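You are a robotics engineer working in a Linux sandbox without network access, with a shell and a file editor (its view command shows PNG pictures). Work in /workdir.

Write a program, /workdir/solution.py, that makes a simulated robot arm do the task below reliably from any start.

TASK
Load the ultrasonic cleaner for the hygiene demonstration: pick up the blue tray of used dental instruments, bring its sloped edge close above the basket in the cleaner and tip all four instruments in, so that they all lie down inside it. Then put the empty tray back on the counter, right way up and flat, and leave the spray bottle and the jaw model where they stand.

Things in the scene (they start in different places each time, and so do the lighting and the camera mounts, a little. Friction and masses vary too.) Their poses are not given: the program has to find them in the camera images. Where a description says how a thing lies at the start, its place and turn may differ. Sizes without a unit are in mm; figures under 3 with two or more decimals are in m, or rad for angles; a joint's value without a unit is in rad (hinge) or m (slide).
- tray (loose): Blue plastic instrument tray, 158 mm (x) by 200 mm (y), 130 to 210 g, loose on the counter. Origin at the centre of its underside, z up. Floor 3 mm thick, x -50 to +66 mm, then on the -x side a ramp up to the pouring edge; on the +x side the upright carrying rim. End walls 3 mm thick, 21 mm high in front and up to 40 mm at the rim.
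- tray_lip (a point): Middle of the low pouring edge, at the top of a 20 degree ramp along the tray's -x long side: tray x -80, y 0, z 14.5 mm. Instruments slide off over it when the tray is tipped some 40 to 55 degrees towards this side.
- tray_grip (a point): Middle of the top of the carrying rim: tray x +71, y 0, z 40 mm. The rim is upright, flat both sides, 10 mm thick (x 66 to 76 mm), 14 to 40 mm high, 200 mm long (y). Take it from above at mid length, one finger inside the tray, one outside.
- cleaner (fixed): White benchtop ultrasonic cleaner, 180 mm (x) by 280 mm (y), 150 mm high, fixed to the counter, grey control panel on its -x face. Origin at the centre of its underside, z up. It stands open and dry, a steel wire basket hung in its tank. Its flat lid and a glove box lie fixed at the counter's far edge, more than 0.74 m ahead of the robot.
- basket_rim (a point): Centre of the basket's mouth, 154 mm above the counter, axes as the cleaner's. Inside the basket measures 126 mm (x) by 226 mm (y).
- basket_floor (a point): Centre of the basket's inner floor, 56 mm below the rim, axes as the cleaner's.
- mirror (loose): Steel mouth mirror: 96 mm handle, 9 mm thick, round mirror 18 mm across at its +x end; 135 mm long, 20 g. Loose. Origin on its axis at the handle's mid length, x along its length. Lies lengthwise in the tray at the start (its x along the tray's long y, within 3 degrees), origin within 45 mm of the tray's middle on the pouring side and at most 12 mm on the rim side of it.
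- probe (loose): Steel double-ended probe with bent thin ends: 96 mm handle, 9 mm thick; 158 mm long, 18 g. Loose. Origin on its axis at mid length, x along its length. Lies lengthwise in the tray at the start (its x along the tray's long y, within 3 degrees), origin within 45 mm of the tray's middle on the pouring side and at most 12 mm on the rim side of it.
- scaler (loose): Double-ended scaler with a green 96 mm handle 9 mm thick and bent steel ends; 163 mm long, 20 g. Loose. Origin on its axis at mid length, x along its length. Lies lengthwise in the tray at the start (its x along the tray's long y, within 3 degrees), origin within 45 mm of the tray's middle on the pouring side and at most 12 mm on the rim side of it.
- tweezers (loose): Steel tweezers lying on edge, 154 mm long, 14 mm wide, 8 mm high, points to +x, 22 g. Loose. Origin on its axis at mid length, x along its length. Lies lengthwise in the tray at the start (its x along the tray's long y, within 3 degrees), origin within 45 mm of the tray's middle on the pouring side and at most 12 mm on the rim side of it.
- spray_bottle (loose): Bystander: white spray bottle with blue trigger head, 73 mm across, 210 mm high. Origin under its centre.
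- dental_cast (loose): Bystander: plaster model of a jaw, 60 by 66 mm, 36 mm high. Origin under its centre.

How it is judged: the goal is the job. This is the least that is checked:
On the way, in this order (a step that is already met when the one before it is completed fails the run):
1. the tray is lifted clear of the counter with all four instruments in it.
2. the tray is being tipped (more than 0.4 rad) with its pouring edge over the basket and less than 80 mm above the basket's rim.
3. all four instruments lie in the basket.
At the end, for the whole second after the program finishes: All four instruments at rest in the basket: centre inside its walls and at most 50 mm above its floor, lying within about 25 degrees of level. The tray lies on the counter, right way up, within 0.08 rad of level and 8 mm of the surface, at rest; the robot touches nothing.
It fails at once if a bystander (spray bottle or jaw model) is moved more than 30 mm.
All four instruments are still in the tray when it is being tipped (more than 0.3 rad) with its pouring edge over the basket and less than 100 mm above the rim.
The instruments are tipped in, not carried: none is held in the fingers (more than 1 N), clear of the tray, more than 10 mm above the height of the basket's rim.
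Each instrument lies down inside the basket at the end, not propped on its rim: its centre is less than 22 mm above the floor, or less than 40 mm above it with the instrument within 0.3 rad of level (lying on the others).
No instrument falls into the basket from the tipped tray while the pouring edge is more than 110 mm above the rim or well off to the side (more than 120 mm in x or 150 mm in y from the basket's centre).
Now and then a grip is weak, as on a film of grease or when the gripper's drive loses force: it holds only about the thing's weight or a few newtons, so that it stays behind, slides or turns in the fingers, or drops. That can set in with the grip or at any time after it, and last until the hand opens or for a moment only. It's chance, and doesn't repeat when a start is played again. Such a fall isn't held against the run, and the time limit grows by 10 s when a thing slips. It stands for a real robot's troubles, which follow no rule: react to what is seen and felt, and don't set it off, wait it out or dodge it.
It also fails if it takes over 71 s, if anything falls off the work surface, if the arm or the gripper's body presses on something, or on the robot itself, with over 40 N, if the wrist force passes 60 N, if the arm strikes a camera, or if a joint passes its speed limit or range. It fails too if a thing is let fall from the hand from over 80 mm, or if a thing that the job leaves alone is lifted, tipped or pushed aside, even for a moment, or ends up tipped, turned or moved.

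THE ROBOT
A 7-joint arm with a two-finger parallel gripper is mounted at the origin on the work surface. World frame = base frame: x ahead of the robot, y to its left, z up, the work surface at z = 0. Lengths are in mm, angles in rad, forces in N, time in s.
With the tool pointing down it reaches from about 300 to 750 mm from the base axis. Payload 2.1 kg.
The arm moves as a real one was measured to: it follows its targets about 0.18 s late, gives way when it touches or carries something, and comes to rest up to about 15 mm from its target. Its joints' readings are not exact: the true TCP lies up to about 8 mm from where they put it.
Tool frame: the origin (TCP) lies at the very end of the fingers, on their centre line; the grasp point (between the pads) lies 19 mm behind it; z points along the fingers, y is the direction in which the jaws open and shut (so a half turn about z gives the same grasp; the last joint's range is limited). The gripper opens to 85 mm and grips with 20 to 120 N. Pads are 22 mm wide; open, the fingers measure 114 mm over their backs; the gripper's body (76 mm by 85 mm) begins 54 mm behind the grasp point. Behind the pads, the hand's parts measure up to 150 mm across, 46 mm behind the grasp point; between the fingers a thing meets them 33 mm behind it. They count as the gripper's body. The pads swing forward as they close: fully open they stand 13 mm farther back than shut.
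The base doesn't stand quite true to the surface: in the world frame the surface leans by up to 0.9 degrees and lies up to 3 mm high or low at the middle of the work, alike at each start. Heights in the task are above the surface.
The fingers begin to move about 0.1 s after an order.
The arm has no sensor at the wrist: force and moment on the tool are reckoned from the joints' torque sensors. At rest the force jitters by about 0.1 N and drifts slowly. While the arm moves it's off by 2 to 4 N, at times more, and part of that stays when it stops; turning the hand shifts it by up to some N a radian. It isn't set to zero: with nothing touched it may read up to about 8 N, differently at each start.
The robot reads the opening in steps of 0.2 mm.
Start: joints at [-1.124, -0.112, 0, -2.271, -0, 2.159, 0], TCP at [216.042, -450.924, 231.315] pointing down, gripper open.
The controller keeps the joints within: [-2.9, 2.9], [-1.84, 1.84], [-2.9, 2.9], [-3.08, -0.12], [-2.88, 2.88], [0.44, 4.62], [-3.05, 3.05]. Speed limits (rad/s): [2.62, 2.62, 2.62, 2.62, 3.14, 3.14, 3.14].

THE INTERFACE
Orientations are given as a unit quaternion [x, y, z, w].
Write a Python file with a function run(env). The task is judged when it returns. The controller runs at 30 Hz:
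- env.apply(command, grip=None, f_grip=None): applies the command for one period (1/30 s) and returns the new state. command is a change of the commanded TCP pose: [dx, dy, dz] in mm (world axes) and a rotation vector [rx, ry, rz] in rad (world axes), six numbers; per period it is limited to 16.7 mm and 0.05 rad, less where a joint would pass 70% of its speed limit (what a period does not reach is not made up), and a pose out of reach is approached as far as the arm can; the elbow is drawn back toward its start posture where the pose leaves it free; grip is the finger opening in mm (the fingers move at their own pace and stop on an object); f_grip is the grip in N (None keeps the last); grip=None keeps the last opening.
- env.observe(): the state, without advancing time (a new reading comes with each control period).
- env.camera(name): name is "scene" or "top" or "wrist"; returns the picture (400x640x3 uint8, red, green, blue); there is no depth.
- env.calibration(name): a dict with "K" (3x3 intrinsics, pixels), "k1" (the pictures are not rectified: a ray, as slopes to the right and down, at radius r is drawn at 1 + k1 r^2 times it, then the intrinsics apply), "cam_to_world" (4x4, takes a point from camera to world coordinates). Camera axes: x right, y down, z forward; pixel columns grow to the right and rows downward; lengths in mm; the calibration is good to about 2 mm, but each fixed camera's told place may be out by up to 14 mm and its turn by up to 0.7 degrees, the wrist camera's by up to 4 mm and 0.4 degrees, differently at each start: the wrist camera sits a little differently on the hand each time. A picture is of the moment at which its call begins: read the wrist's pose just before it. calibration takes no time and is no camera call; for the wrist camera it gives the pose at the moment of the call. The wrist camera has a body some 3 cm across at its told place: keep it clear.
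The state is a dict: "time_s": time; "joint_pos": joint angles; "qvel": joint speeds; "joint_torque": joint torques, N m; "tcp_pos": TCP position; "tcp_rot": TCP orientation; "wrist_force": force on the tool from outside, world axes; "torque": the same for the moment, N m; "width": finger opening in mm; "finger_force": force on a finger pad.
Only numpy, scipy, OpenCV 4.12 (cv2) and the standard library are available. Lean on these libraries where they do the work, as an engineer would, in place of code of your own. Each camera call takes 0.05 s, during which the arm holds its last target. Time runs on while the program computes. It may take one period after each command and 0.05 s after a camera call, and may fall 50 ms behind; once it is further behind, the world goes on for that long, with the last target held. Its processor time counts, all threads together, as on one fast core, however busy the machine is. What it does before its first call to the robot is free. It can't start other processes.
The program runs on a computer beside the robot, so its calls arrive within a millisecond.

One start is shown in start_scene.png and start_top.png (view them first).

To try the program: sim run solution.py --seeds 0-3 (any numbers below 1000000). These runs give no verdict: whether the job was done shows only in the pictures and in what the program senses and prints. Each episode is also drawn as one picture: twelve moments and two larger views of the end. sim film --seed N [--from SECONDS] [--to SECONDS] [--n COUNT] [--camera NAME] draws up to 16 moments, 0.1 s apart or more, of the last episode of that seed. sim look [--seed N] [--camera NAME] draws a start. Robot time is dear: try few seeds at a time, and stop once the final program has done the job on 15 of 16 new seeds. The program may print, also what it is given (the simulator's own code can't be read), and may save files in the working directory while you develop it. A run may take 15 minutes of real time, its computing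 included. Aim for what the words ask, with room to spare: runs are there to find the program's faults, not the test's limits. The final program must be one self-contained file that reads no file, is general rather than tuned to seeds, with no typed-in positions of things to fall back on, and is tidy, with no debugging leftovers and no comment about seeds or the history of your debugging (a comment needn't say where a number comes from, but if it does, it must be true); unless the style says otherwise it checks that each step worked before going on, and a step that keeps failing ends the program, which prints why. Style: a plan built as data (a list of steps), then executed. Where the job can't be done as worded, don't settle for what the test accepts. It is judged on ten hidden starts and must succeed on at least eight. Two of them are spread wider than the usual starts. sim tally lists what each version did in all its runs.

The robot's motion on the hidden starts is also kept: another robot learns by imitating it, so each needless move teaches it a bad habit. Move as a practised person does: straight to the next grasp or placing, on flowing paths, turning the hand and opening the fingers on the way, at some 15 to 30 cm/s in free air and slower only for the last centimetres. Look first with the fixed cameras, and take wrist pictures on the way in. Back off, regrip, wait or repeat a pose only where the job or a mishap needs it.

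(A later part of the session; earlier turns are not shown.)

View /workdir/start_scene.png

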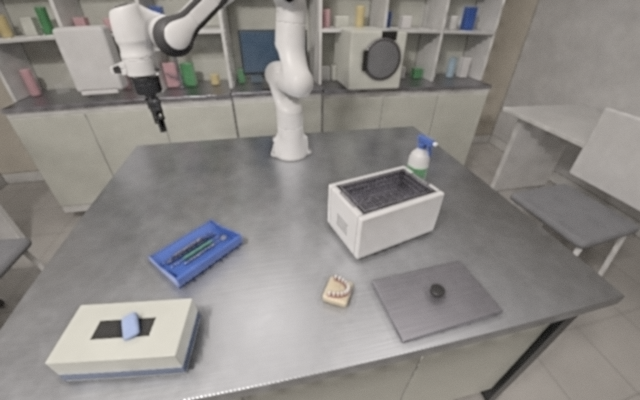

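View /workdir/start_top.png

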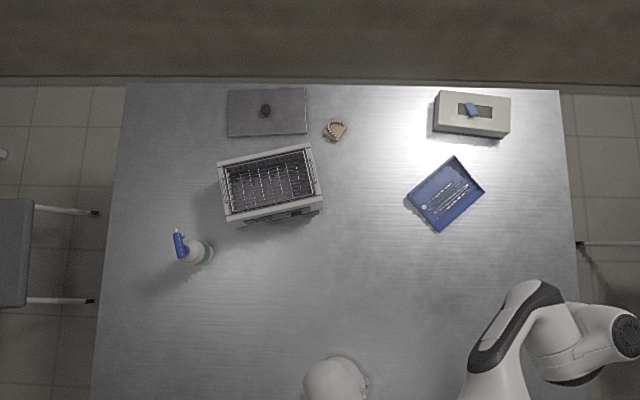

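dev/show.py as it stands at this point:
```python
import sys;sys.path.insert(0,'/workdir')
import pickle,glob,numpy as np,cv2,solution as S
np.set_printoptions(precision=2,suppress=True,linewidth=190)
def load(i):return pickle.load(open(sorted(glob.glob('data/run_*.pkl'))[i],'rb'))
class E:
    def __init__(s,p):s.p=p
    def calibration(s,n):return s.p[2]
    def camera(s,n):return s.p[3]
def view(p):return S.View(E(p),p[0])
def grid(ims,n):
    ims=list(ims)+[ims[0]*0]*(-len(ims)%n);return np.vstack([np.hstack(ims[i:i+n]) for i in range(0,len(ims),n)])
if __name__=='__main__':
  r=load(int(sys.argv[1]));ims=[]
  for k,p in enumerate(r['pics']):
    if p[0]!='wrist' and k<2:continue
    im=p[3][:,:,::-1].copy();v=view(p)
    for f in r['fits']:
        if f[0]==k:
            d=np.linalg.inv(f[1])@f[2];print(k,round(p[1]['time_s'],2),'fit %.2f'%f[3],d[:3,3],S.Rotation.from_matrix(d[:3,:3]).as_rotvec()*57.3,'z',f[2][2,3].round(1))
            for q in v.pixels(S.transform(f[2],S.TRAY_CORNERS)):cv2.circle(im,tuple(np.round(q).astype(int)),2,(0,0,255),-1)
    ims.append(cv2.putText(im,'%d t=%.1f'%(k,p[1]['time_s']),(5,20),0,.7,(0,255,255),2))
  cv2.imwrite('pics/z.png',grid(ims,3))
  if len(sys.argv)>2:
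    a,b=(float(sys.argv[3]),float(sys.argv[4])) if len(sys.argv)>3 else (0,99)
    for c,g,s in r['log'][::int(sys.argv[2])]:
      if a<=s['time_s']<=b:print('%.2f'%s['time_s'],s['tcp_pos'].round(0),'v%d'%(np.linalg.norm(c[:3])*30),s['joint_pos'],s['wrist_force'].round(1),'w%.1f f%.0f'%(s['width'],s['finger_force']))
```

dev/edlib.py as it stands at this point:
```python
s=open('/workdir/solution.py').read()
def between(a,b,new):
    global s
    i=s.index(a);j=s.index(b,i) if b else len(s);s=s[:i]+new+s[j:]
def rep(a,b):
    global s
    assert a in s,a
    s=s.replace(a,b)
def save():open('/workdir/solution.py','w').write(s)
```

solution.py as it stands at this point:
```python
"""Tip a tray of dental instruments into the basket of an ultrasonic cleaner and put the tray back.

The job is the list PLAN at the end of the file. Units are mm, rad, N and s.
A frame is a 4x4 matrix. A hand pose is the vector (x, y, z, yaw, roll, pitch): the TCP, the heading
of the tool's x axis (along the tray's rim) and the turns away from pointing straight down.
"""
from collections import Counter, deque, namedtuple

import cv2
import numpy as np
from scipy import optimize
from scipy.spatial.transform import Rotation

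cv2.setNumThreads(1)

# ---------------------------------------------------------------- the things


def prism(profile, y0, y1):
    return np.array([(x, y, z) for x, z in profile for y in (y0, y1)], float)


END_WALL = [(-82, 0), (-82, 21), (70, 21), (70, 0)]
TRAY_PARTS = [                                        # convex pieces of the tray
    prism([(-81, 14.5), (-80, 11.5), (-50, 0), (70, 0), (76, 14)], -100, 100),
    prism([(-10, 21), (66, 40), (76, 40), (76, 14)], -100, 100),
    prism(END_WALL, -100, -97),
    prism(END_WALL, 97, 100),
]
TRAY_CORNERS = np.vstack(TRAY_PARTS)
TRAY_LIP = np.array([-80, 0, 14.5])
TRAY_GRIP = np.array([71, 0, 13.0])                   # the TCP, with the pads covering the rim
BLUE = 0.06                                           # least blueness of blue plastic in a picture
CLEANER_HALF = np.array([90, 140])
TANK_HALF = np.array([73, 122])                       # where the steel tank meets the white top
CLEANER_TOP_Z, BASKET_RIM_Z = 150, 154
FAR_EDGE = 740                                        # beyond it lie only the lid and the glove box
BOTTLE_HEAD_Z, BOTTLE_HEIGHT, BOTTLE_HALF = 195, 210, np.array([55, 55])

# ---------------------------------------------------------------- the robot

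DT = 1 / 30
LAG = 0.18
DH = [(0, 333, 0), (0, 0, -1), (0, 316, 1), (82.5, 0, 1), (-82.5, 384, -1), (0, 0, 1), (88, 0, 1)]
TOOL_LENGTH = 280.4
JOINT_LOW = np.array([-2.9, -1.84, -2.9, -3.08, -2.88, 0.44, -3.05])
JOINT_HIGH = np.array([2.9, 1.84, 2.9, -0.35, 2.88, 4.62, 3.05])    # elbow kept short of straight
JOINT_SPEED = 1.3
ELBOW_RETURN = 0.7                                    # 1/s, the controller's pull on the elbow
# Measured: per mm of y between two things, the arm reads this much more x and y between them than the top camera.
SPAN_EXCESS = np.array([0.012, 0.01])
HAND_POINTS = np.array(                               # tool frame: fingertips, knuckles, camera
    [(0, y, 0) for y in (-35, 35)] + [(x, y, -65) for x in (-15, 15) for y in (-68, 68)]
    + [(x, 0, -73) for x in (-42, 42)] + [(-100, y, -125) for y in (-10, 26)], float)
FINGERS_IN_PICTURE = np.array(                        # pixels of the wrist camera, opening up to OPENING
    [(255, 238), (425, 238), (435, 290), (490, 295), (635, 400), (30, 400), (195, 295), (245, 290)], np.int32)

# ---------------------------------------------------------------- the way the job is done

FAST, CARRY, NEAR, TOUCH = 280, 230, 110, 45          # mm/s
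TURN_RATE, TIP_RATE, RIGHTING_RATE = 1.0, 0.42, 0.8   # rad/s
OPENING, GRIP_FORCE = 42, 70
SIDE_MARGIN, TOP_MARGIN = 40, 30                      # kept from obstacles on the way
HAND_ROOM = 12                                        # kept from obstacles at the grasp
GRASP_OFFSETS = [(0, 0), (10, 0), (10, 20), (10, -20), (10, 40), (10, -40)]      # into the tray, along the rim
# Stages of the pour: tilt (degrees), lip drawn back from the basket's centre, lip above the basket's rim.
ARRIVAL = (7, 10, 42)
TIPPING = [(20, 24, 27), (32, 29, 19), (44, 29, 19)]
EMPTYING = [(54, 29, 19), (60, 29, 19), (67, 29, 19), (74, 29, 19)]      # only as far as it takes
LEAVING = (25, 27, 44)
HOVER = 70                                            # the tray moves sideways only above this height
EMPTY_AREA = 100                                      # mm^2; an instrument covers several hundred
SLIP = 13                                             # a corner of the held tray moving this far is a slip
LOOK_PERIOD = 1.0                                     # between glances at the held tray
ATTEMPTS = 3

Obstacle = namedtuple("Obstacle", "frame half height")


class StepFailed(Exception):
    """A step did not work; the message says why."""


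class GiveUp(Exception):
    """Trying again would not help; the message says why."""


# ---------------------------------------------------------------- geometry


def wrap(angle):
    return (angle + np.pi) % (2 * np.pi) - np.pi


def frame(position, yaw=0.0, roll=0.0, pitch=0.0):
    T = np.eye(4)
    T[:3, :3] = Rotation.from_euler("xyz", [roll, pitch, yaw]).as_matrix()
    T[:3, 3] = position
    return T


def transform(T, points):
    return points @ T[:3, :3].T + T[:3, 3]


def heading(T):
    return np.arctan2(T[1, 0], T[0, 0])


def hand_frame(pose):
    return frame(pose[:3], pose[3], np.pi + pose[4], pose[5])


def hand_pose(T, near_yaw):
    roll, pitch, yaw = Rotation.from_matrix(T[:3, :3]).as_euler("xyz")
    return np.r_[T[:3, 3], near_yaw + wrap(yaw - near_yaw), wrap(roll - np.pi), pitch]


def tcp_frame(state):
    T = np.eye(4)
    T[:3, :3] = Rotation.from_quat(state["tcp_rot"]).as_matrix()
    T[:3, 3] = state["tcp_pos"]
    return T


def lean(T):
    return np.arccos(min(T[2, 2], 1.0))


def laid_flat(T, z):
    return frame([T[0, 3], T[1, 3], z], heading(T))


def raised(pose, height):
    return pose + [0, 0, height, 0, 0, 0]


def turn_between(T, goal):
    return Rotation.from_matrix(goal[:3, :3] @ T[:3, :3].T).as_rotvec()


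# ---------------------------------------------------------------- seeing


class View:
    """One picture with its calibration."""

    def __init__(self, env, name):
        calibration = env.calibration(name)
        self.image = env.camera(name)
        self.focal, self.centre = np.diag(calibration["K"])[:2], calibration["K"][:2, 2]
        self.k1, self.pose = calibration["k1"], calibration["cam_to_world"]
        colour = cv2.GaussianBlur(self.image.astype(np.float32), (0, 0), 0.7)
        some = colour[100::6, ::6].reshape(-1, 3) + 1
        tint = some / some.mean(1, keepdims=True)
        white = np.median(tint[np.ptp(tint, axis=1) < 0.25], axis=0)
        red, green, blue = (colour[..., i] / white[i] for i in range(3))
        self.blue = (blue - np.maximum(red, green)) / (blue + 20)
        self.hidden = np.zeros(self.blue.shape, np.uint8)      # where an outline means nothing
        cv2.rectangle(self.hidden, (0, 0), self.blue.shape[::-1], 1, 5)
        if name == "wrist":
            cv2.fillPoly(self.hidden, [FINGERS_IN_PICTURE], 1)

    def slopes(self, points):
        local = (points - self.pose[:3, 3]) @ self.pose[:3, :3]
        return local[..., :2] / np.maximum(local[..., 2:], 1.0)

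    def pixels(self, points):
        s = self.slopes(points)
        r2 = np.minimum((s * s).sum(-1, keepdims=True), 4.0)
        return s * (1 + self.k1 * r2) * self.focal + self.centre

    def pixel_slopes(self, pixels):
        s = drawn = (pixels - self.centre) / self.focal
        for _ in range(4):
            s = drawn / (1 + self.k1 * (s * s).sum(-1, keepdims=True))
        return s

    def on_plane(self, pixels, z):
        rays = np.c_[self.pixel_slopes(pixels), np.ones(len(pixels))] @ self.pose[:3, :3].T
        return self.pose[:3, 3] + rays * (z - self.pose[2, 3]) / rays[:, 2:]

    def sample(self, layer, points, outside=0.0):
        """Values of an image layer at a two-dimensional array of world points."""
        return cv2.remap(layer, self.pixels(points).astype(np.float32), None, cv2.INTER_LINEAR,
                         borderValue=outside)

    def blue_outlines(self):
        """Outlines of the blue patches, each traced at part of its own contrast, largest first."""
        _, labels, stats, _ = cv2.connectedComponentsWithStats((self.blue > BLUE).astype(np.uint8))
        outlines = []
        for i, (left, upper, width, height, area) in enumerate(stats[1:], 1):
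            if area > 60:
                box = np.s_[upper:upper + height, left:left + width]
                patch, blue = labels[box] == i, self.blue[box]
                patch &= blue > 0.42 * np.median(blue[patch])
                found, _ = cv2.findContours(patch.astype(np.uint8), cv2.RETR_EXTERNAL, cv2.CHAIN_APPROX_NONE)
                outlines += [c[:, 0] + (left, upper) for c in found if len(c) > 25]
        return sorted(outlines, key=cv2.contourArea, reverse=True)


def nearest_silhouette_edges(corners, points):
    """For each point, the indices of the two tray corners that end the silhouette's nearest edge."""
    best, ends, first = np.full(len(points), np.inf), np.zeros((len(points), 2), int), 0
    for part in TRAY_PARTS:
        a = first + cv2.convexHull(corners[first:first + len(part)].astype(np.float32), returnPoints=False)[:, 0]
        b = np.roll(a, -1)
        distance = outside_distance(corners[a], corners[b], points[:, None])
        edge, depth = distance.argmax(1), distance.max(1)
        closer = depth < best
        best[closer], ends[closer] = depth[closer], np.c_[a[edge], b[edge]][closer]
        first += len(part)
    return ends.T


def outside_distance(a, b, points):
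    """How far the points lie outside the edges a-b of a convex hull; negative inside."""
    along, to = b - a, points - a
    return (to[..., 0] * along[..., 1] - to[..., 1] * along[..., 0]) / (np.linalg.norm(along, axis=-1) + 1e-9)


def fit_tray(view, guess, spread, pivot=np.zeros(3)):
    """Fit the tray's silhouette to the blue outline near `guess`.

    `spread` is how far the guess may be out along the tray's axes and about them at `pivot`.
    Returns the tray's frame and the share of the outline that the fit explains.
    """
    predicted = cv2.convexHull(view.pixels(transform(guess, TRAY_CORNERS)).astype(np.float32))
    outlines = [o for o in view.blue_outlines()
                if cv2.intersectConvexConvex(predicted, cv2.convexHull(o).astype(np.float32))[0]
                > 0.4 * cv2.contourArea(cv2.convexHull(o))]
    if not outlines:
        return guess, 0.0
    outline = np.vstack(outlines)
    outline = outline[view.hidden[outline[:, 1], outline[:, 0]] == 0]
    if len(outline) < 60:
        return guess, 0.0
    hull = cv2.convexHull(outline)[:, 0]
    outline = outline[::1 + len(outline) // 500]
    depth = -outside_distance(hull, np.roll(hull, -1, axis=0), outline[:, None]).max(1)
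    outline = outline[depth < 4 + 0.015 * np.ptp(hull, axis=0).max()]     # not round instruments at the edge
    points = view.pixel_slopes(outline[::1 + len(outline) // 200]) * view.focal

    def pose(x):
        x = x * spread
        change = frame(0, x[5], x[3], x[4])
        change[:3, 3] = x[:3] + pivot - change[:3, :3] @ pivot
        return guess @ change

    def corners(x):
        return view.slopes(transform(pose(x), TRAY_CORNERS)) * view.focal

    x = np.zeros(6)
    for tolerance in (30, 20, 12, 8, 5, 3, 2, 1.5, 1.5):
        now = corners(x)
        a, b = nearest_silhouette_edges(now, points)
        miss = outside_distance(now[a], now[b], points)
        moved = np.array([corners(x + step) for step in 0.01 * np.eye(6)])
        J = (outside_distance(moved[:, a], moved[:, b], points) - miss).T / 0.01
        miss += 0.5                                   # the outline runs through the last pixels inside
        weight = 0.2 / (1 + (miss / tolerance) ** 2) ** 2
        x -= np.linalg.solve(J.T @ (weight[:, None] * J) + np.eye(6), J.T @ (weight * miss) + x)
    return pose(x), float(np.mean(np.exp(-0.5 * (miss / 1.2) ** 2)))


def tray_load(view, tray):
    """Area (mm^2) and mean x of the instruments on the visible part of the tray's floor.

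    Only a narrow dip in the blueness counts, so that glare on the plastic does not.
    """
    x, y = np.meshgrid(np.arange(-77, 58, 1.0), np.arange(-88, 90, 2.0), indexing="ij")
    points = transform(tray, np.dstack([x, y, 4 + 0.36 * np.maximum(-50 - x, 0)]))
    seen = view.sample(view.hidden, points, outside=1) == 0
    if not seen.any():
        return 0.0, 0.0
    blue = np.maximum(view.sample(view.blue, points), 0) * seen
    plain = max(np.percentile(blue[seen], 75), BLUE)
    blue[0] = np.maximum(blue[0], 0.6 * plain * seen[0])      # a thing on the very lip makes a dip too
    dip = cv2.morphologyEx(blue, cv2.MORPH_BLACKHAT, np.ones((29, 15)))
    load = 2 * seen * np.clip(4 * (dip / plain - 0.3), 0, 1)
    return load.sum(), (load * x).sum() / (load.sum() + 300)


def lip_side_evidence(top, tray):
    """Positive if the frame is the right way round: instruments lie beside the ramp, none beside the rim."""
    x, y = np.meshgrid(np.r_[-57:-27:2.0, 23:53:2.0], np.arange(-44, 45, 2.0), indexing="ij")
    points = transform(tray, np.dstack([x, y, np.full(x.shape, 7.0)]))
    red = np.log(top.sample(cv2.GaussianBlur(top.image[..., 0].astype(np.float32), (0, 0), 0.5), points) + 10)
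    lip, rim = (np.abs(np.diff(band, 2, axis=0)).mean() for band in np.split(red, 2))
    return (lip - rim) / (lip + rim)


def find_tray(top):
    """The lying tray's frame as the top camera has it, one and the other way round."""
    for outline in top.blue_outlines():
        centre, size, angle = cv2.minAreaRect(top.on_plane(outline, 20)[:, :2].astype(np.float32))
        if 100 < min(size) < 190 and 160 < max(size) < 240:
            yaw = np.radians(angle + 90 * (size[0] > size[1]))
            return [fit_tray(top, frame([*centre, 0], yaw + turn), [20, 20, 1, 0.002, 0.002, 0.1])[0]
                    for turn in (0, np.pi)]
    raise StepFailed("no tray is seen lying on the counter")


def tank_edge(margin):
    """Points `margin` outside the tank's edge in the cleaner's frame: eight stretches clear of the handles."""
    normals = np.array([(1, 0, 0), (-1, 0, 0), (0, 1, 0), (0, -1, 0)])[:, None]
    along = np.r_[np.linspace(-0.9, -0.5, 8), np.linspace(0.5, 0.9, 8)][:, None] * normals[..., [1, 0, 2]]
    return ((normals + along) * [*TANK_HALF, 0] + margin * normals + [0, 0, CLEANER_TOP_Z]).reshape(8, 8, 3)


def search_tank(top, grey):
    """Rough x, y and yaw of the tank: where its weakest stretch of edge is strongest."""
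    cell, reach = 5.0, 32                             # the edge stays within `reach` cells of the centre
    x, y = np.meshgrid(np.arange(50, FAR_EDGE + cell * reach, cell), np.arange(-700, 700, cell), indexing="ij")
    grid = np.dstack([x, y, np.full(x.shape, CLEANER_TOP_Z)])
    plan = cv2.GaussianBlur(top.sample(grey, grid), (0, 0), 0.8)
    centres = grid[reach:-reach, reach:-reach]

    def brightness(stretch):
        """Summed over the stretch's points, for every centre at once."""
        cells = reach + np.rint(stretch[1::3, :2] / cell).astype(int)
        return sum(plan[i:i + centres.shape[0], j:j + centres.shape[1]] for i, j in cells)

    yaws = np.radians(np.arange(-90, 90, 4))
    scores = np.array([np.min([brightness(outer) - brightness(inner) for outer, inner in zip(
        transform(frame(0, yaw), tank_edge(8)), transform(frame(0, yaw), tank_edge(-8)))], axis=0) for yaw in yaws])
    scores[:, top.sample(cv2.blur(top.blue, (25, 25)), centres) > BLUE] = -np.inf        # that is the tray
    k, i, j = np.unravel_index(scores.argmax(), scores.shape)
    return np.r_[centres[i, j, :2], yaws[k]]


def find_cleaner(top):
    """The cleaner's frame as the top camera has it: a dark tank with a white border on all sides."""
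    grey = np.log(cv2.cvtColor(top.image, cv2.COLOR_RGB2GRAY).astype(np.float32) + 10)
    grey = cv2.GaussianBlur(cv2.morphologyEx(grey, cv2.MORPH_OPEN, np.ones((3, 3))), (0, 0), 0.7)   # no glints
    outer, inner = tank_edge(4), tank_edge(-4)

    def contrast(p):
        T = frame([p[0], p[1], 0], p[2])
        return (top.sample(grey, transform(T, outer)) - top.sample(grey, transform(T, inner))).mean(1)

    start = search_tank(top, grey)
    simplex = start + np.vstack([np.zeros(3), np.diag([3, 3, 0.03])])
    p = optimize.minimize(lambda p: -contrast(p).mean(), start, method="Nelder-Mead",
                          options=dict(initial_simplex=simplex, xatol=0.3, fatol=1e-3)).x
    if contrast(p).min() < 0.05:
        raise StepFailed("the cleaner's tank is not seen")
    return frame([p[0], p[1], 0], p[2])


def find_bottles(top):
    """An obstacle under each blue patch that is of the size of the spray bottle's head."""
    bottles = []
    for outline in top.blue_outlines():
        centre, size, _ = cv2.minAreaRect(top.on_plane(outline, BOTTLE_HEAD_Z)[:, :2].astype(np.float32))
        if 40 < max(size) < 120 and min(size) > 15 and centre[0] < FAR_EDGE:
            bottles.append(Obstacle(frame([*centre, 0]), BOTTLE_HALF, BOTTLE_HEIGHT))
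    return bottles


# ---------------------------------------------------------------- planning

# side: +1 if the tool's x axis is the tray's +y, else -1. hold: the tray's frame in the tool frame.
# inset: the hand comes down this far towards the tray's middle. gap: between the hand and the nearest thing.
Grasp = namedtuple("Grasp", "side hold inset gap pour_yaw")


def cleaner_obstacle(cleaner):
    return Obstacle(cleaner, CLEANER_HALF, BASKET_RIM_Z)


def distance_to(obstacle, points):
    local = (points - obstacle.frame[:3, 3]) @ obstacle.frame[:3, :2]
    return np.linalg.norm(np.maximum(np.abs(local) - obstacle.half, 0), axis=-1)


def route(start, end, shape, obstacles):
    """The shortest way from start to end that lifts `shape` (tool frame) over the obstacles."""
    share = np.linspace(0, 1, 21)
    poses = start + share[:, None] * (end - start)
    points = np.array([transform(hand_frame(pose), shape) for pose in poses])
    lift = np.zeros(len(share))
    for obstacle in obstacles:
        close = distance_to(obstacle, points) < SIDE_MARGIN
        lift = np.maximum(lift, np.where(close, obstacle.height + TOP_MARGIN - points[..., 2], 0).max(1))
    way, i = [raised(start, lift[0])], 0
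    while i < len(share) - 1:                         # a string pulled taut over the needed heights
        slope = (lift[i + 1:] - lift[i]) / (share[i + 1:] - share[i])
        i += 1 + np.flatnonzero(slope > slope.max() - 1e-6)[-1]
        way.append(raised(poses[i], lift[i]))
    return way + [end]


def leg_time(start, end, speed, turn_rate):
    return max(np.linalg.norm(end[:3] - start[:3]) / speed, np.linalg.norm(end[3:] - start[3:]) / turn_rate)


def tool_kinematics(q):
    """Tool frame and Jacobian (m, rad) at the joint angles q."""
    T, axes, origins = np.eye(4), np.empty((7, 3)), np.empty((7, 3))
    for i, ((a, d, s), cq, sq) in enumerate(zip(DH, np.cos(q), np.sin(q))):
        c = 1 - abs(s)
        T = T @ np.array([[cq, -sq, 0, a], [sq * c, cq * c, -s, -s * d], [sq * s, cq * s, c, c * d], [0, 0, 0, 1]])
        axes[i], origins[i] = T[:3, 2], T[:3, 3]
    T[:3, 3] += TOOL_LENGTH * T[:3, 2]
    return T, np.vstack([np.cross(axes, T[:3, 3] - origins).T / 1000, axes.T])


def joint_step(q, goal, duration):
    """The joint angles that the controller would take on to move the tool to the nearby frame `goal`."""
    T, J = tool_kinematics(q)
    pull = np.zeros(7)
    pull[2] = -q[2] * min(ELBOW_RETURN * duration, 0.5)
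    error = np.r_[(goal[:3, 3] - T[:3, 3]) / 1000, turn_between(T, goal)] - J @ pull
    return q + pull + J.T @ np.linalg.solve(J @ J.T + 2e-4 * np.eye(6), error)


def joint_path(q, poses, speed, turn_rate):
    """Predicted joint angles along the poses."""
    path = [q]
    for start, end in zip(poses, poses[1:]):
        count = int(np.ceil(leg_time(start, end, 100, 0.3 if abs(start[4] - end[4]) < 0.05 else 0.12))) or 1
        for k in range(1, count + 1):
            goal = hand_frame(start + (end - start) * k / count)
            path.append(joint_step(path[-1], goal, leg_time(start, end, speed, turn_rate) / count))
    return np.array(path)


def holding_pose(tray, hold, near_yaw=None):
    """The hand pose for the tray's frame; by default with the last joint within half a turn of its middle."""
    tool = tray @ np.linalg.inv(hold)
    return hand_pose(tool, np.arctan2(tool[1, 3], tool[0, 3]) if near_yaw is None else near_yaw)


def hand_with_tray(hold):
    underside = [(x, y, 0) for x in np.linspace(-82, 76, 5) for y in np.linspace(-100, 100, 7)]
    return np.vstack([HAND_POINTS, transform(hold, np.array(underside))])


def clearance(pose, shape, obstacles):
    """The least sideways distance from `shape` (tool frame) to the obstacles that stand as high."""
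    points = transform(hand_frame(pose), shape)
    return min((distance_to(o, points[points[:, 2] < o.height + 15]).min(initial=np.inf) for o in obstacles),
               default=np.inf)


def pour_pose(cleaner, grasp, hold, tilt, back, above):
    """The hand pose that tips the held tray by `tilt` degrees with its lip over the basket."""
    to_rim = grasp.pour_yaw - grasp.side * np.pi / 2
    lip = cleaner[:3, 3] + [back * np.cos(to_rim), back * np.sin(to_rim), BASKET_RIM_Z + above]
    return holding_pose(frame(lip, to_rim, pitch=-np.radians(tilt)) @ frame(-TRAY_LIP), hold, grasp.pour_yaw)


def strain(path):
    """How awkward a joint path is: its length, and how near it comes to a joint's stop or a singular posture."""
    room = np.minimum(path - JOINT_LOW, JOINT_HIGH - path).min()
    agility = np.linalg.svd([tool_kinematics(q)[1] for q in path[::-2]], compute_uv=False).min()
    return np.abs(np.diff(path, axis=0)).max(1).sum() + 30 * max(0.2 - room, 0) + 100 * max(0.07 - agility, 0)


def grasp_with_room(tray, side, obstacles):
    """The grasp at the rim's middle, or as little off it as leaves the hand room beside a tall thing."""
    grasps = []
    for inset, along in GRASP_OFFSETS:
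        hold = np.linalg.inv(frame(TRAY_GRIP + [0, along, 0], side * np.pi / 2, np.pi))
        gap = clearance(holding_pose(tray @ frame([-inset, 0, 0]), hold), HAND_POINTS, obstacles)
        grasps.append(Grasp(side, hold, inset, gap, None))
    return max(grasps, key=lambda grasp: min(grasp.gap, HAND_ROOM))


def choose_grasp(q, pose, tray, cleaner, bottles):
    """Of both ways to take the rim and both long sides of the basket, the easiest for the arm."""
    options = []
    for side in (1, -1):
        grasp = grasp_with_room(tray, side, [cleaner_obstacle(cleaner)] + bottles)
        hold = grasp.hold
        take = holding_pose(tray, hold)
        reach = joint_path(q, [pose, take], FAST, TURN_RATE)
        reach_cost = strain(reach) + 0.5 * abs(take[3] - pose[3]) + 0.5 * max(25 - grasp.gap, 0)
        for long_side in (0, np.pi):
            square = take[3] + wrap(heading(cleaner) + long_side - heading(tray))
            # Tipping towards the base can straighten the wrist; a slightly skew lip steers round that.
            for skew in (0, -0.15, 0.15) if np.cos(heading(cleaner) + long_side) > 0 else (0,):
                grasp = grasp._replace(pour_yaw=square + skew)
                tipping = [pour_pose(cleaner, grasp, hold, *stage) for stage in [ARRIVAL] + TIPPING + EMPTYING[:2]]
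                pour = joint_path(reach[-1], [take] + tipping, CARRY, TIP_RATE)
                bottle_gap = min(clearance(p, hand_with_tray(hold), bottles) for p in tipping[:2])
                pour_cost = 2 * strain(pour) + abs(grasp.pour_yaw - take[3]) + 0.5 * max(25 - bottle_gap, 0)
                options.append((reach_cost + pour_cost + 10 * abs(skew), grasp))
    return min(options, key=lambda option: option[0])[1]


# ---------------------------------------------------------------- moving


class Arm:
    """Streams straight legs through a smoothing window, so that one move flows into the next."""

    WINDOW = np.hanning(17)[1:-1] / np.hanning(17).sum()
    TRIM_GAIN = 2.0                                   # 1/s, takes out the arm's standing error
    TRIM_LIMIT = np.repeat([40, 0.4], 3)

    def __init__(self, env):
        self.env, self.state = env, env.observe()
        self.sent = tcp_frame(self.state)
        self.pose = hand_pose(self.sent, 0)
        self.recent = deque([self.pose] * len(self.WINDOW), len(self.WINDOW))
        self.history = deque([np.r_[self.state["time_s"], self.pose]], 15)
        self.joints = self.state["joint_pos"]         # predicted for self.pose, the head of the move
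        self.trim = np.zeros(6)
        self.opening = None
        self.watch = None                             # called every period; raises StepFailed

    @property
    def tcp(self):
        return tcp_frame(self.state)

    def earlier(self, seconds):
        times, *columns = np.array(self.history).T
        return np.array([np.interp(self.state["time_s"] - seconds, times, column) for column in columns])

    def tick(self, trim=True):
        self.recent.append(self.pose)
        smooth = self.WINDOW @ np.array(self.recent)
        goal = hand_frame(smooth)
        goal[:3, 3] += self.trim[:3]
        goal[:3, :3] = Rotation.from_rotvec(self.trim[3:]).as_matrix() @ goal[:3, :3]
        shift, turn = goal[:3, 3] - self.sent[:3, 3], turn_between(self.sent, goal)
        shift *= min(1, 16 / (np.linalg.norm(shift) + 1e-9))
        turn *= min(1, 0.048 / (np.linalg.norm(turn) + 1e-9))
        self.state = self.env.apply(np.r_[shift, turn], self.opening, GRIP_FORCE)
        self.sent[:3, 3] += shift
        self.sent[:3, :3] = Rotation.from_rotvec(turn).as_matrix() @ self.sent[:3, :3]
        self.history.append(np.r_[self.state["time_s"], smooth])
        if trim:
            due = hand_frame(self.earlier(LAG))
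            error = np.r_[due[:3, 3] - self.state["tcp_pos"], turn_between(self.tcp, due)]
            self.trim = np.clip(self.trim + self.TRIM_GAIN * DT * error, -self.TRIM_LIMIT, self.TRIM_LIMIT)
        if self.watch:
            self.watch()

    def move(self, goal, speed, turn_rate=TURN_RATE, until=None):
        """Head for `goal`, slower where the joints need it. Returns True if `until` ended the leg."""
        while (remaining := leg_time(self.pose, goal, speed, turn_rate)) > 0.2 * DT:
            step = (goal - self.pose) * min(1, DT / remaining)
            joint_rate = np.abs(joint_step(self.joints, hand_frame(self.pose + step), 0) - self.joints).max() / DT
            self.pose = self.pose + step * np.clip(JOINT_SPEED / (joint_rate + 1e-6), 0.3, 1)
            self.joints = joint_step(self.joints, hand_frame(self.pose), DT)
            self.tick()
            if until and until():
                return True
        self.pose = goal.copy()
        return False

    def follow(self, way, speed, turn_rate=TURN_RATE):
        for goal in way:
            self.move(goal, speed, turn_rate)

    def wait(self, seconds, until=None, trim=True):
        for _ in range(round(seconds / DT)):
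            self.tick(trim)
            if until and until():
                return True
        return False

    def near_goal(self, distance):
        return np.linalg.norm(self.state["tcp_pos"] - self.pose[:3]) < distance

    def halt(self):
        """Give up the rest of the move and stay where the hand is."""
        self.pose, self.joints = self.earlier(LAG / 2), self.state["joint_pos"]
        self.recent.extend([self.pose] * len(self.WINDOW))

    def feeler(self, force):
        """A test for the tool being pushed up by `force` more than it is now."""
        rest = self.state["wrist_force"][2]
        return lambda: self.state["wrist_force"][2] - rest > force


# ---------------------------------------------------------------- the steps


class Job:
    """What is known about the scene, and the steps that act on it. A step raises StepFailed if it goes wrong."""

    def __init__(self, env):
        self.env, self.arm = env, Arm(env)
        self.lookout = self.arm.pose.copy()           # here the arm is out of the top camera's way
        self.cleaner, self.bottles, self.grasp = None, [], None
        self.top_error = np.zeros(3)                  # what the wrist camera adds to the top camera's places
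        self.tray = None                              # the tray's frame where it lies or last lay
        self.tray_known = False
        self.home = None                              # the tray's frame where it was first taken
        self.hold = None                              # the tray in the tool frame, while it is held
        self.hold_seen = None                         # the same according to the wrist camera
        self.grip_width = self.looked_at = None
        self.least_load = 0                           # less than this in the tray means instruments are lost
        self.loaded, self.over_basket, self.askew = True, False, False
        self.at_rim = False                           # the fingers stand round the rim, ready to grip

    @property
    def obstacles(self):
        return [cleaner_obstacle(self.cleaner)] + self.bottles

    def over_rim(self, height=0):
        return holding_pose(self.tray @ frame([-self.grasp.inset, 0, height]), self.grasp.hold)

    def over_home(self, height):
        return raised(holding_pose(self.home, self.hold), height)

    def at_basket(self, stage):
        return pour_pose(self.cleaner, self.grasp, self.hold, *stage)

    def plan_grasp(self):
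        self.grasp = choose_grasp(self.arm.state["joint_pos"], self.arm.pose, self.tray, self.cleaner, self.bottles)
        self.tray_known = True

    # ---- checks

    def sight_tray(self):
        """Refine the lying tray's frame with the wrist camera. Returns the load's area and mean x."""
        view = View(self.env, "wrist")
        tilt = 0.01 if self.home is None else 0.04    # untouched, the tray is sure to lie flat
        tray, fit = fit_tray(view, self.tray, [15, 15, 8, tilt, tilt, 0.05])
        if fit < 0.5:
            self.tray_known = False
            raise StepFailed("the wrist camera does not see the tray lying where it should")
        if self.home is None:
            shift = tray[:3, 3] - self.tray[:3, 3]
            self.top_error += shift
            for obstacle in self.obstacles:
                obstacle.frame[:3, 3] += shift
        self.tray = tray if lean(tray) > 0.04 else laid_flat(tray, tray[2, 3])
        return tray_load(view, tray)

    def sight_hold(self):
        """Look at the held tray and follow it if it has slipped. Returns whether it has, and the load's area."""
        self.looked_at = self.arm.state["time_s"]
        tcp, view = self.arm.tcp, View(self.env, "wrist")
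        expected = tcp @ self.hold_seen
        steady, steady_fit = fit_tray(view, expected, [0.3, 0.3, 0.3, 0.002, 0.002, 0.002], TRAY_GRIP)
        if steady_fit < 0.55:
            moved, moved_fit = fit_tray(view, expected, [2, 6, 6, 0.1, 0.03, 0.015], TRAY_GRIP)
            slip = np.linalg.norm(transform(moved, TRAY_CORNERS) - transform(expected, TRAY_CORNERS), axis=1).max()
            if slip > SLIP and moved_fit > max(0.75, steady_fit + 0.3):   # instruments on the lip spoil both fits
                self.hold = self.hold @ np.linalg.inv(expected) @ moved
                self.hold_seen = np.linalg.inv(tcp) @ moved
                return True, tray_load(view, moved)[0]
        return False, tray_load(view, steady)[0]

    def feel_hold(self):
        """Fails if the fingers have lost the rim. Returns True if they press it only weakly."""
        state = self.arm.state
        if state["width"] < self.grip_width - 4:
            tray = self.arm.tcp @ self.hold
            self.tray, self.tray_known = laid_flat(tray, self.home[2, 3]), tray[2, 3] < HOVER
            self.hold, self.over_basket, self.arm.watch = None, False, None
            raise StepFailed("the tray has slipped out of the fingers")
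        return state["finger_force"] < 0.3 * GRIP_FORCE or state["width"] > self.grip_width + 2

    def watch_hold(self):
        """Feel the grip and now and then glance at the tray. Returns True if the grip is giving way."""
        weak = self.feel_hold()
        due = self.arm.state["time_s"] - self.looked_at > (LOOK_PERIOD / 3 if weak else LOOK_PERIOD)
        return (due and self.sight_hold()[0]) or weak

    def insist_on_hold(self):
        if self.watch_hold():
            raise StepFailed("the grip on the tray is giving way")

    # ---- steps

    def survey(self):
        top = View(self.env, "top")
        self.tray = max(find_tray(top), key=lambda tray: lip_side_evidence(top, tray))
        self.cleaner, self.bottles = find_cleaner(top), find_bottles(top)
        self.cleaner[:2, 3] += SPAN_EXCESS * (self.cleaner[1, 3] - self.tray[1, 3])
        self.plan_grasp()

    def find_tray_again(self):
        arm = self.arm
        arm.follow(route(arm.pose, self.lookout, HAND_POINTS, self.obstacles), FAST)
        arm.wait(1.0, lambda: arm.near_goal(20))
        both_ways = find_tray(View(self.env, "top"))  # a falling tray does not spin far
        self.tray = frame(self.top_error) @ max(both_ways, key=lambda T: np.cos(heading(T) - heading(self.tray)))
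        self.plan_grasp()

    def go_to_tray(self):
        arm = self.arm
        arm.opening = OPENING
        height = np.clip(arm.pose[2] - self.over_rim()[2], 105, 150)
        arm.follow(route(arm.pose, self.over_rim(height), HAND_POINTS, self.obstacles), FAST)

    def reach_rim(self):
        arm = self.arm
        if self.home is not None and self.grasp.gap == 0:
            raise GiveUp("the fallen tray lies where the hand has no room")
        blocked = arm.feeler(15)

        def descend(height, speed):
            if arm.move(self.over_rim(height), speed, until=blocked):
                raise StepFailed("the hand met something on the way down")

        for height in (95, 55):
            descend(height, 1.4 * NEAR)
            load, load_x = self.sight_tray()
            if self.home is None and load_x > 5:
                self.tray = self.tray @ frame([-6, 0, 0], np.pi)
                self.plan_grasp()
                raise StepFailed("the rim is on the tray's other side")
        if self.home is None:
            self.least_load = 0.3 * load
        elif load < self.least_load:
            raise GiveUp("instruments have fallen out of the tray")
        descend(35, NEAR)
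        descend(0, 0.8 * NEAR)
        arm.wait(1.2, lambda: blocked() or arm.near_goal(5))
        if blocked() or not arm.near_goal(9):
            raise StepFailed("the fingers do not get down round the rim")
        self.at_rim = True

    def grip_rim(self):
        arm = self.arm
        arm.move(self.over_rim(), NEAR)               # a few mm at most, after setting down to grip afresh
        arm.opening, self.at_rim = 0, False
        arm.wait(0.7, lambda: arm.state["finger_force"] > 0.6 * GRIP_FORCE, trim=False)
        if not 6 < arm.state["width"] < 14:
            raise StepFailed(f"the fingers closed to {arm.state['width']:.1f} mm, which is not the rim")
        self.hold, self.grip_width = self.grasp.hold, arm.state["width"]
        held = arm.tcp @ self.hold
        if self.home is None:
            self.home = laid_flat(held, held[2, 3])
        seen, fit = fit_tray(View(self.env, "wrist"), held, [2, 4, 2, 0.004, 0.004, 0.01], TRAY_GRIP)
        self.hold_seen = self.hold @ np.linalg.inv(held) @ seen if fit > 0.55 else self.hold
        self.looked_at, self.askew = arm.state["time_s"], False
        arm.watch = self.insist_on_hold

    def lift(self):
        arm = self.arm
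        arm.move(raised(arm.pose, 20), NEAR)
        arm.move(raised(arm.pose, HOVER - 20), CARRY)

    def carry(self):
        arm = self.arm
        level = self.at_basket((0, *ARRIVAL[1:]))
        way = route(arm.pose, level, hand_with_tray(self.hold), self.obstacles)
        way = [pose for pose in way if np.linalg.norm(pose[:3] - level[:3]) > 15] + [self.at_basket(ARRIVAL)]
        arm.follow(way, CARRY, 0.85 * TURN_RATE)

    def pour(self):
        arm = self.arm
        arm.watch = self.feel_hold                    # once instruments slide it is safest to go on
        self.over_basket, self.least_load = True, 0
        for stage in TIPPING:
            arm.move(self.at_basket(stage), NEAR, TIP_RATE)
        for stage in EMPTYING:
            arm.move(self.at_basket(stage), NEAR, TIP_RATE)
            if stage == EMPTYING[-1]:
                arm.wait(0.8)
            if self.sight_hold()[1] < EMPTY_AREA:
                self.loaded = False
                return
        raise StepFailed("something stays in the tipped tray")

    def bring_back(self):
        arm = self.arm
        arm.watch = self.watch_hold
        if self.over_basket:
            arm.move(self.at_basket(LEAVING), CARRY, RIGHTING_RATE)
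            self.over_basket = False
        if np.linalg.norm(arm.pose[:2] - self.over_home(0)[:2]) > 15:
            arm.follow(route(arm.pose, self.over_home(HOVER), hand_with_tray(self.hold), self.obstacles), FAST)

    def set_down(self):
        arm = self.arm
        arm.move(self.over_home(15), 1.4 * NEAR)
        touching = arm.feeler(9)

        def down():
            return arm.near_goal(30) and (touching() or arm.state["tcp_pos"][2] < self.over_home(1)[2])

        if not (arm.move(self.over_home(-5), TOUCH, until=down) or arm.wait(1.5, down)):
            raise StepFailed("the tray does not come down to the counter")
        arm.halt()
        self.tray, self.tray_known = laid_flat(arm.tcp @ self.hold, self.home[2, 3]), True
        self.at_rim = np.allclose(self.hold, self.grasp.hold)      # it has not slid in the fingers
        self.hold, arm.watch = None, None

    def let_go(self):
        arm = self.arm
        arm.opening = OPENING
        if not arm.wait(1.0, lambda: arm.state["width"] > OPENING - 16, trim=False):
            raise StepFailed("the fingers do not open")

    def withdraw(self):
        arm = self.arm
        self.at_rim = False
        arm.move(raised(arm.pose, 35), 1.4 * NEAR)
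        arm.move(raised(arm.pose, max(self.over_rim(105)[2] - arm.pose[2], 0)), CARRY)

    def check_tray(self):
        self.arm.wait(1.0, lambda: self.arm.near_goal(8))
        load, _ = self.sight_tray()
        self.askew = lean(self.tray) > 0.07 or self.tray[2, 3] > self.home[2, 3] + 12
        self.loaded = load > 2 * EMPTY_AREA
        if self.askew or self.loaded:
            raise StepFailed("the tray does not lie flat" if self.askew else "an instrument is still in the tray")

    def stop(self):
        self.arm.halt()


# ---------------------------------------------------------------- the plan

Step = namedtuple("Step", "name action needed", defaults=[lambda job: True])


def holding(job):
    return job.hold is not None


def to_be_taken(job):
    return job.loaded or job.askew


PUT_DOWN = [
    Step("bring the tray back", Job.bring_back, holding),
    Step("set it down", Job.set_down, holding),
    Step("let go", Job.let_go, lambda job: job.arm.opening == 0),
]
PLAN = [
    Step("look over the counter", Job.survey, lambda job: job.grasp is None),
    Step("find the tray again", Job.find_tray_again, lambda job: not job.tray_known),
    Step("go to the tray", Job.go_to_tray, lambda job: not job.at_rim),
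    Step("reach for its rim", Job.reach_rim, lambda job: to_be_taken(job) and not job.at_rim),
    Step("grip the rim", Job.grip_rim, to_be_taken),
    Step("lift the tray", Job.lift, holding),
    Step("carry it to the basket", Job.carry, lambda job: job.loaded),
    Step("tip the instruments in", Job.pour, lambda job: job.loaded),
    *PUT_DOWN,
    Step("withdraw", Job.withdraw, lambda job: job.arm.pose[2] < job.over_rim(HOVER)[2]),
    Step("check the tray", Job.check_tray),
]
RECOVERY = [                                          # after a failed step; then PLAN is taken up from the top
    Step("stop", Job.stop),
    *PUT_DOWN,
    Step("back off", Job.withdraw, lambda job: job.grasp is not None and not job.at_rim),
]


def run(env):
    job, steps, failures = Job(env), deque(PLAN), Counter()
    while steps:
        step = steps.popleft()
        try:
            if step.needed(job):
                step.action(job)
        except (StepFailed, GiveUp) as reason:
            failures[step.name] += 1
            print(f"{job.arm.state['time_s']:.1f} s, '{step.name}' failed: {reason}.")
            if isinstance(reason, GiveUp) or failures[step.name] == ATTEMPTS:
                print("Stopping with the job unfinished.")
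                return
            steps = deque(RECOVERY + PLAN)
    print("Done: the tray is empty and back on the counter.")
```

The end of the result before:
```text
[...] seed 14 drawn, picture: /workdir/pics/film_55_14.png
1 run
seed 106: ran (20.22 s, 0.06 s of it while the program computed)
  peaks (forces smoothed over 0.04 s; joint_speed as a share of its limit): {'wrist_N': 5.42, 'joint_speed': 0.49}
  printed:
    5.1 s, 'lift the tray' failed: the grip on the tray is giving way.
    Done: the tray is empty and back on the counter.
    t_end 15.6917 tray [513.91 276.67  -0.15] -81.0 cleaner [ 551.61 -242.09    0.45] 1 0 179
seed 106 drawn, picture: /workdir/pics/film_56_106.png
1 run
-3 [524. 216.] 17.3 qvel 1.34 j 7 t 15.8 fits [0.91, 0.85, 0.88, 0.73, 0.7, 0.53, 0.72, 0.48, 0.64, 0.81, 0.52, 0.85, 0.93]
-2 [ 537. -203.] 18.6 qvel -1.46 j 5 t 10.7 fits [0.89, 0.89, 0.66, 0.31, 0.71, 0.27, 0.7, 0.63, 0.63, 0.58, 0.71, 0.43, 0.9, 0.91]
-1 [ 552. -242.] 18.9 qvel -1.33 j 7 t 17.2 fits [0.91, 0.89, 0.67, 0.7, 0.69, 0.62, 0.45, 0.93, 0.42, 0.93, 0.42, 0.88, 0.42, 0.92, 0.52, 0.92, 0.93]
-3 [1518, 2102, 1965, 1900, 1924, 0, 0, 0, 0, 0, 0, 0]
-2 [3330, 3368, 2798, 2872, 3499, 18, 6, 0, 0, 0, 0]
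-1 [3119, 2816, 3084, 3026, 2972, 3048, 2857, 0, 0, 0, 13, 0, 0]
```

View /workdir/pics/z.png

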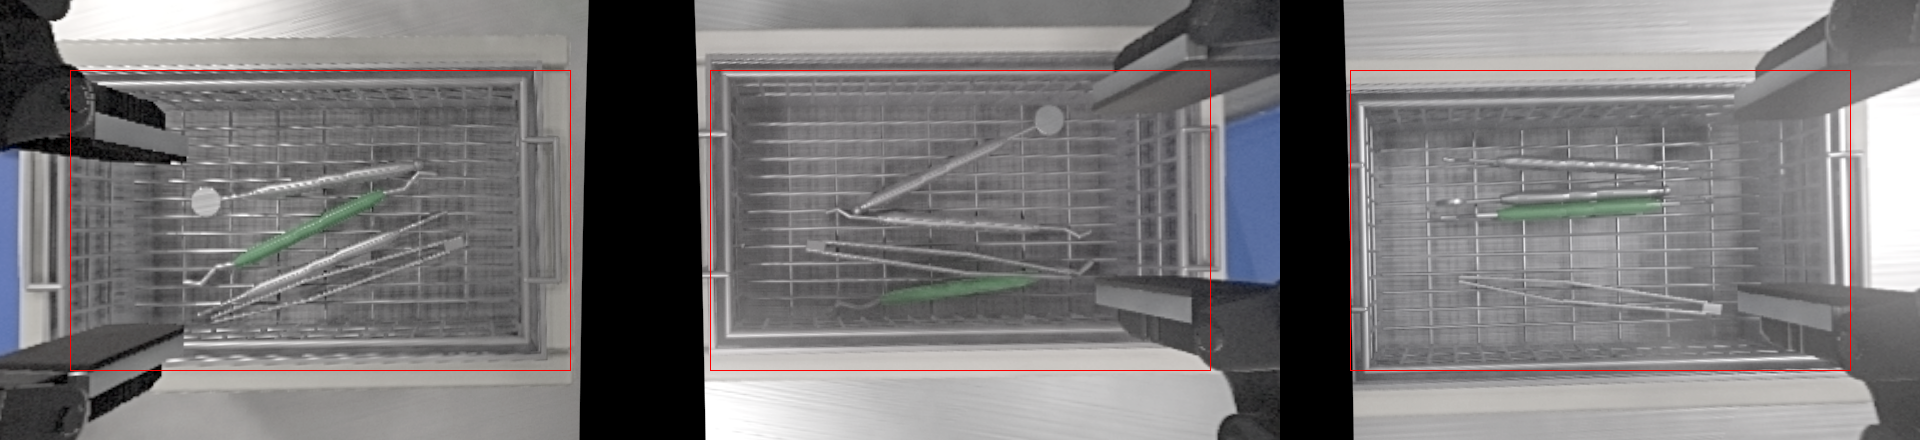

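```bash
cd /workdir; python3 - <<'E'
import sys;sys.path.insert(0,'dev')
from show import *
r=load(-1)
print([(round(s['time_s'],2),round(s['width'],1),round(s['finger_force'])) for _,_,s in r['log'][::2] if 4.6<s['time_s']<5.3])
for i in(-3,-2,-1):
  r=load(i);print(i,['%.1f:%.2f/%.0f'%(r['pics'][f[0]][1]['time_s'],f[3],np.linalg.norm(S.transform(f[1],S.TRAY_CORNERS)-S.transform(f[2],S.TRAY_CORNERS),axis=1).max()) for f in r['fits'][4:]])
E
```

```text
[(4.64, 28.8, 0), (4.71, 18.6, 0), (4.78, 9.1, 53), (4.89, 8.9, 71), (4.96, 8.9, 71), (5.03, 9.2, 52), (5.09, 10.0, 7), (5.21, 10.1, 5), (5.28, 10.1, 5)]
-3 ['4.1:0.88/5', '5.1:0.73/1', '6.1:0.70/1', '9.0:0.53/1', '9.0:0.72/4', '10.1:0.48/1', '10.1:0.64/4', '11.1:0.81/1', '12.1:0.52/1', '12.1:0.85/4', '14.3:0.93/4']
-2 ['4.8:0.66/9', '5.8:0.31/1', '5.8:0.71/5', '6.8:0.27/1', '6.8:0.70/5', '9.8:0.63/3', '10.8:0.63/3', '11.8:0.58/3', '12.8:0.71/3', '13.8:0.43/2', '13.8:0.90/8', '15.6:0.91/7']
-1 ['4.8:0.67/8', '5.1:0.70/1', '5.9:0.69/11', '6.9:0.62/2', '7.9:0.45/3', '7.9:0.93/7', '10.6:0.42/3', '10.6:0.93/7', '11.6:0.42/2', '11.6:0.88/8', '12.7:0.42/3', '12.7:0.92/7', '13.7:0.52/3', '13.7:0.92/7', '15.7:0.93/5']
```

```bash
cd /workdir; python3 - <<'E'
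import sys;sys.path.insert(0,'dev')
from show import *
for i in range(-16,0):
    r=load(i);f=r['fits'];lying=f[3][2];held=f[4][1];seen=f[4][2]
    print(i,(np.linalg.inv(held)@lying)[:3,3].round(1),(np.linalg.inv(held)@seen)[:3,3].round(1),round(f[4][3],2))
E
```

```text
-16 [-1.8  2.5  1.9] [-0.7  3.3  3.2] 0.77
-15 [ 0.3  1.5 -0.2] [ 1.4  2.3 -1.5] 0.87
-14 [-1.5  3.9  0.9] [2.1 5.2 0.4] 0.91
-13 [ 2.1 -3.1  1.5] [-0.4 -5.2  2.1] 0.88
-12 [0.3 0.3 1.3] [ 3.1 -1.2  0.7] 0.81
-11 [ 0.4 -0.3  2. ] [-2.1 -2.5  1.4] 0.9
-10 [-0.5  1.9  1.6] [0.8 2.3 0.9] 0.83
-9 [1.2 1.8 0.4] [ 3.   2.4 -0.6] 0.88
-8 [ 2.5 -2.   1.2] [-1.2 -4.4  3.1] 0.92
-7 [-1.1 -0.1  1.1] [-1.2 -0.8  1.3] 0.88
-6 [-0.6 -3.4  1.9] [ 0.1 -4.4  4.9] 0.73
-5 [-1.6  0.   0.7] [-3.7 -0.2  2.4] 0.87
-4 [-1.7  2.   0.7] [-6.   3.9  0.7] 0.81
-3 [8.1 1.3 1.7] [ 2.9 -0.   0.5] 0.88
-2 [9.9 3.9 1.4] [ 3.5  6.6 -0.5] 0.66
-1 [-0.6 -3.4  1.9] [-0.4 -4.2  5.3] 0.67
```

```bash
cd /workdir/dev; cat > ed12.py <<'E'
from edlib import *
rep('''        self.hold, self.grip_width = self.grasp.hold, arm.state["width"]
''','''        offset = (np.linalg.inv(arm.tcp @ self.grasp.hold) @ self.tray)[:3, 3]
        self.hold = self.grasp.hold @ frame(offset * [0, 1, 1])       # the pads centre the rim, but only across
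        self.grip_width, self.slid = arm.state["width"], False
''')
rep('''                self.hold_seen = np.linalg.inv(tcp) @ moved
''','''                self.hold_seen, self.slid = np.linalg.inv(tcp) @ moved, True
''')
rep('''        self.at_rim = np.allclose(self.hold, self.grasp.hold)      # it has not slid in the fingers
        self.hold, arm.watch = None, None
''','''        self.hold, arm.watch, self.at_rim = None, None, not self.slid
''')
rep('''        self.grip_width = self.looked_at = None
''','''        self.slid = False                             # the tray has moved in the fingers since the grip
        self.grip_width = self.looked_at = None
''')
save()
E
python3 ed12.py; cd ..; awk 'length>120' solution.py; sim run solution.py --seeds 200-207 | cut -c1-150
```

```text
seed 200: ran (15.83 s, 0.07 s of it while the program computed)
  peaks (forces smoothed over 0.04 s; joint_speed as a share of its limit): {'wrist_N': 4.02, 'joint_speed': 0.46}
  printed:
    Done: the tray is empty and back on the counter.
seed 201: ran (18.21 s, 0.07 s of it while the program computed)
  peaks (forces smoothed over 0.04 s; joint_speed as a share of its limit): {'wrist_N': 9.02, 'joint_speed': 0.48}
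  printed:
    Done: the tray is empty and back on the counter.
seed 202: ran (22.24 s, 0.06 s of it while the program computed)
  peaks (forces smoothed over 0.04 s; joint_speed as a share of its limit): {'wrist_N': 12.04, 'joint_speed': 0.47}
  printed:
    5.1 s, 'lift the tray' failed: the grip on the tray is giving way.
    7.1 s, 'carry it to the basket' failed: the grip on the tray is giving way.
    Done: the tray is empty and back on the counter.
seed 203: ran (16.05 s, 0.07 s of it while the program computed)
  peaks (forces smoothed over 0.04 s; joint_speed as a share of its limit): {'wrist_N': 4.07, 'joint_speed': 0.47}
  printed:
    Done: the tray is empty and back on the counter.
seed 204: ran (16.21 s, 0.06 s of it while the program computed)
  peaks (forces smoothed over 0.04 s; joint_speed as a share of its limit): {'wrist_N': 12.26, 'joint_speed': 0.47}
  printed:
    Done: the tray is empty and back on the counter.
seed 205: ran (18.78 s, 0.07 s of it while the program computed)
  peaks (forces smoothed over 0.04 s; joint_speed as a share of its limit): {'wrist_N': 4.32, 'joint_speed': 0.49}
  printed:
    4.5 s, 'carry it to the basket' failed: the grip on the tray is giving way.
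    4.6 s, 'set it down' failed: the tray has slipped out of the fingers.
    Done: the tray is empty and back on the counter.
seed 206: ran (17.02 s, 0.1 s of it while the program computed)
  peaks (forces smoothed over 0.04 s; joint_speed as a share of its limit): {'wrist_N': 7.12, 'joint_speed': 0.48}
  printed:
    Done: the tray is empty and back on the counter.
seed 207: ran (15.9 s, 0.08 s of it while the program computed)
  peaks (forces smoothed over 0.04 s; joint_speed as a share of its limit): {'wrist_N': 4.44, 'joint_speed': 0.47}
  printed:
    Done: the tray is empty and back on the counter.
seed 200 drawn, picture: /workdir/pics/film_64_200.png
seed 201 drawn, picture: /workdir/pics/film_64_201.png
seed 202 drawn, picture: /workdir/pics/film_64_202.png
seed 203 drawn, picture: /workdir/pics/film_64_203.png
seed 204 drawn, picture: /workdir/pics/film_64_204.png
seed 205 drawn, picture: /workdir/pics/film_64_205.png
seed 206 drawn, picture: /workdir/pics/film_64_206.png
seed 207 drawn, picture: /workdir/pics/film_64_207.png
8 run
```

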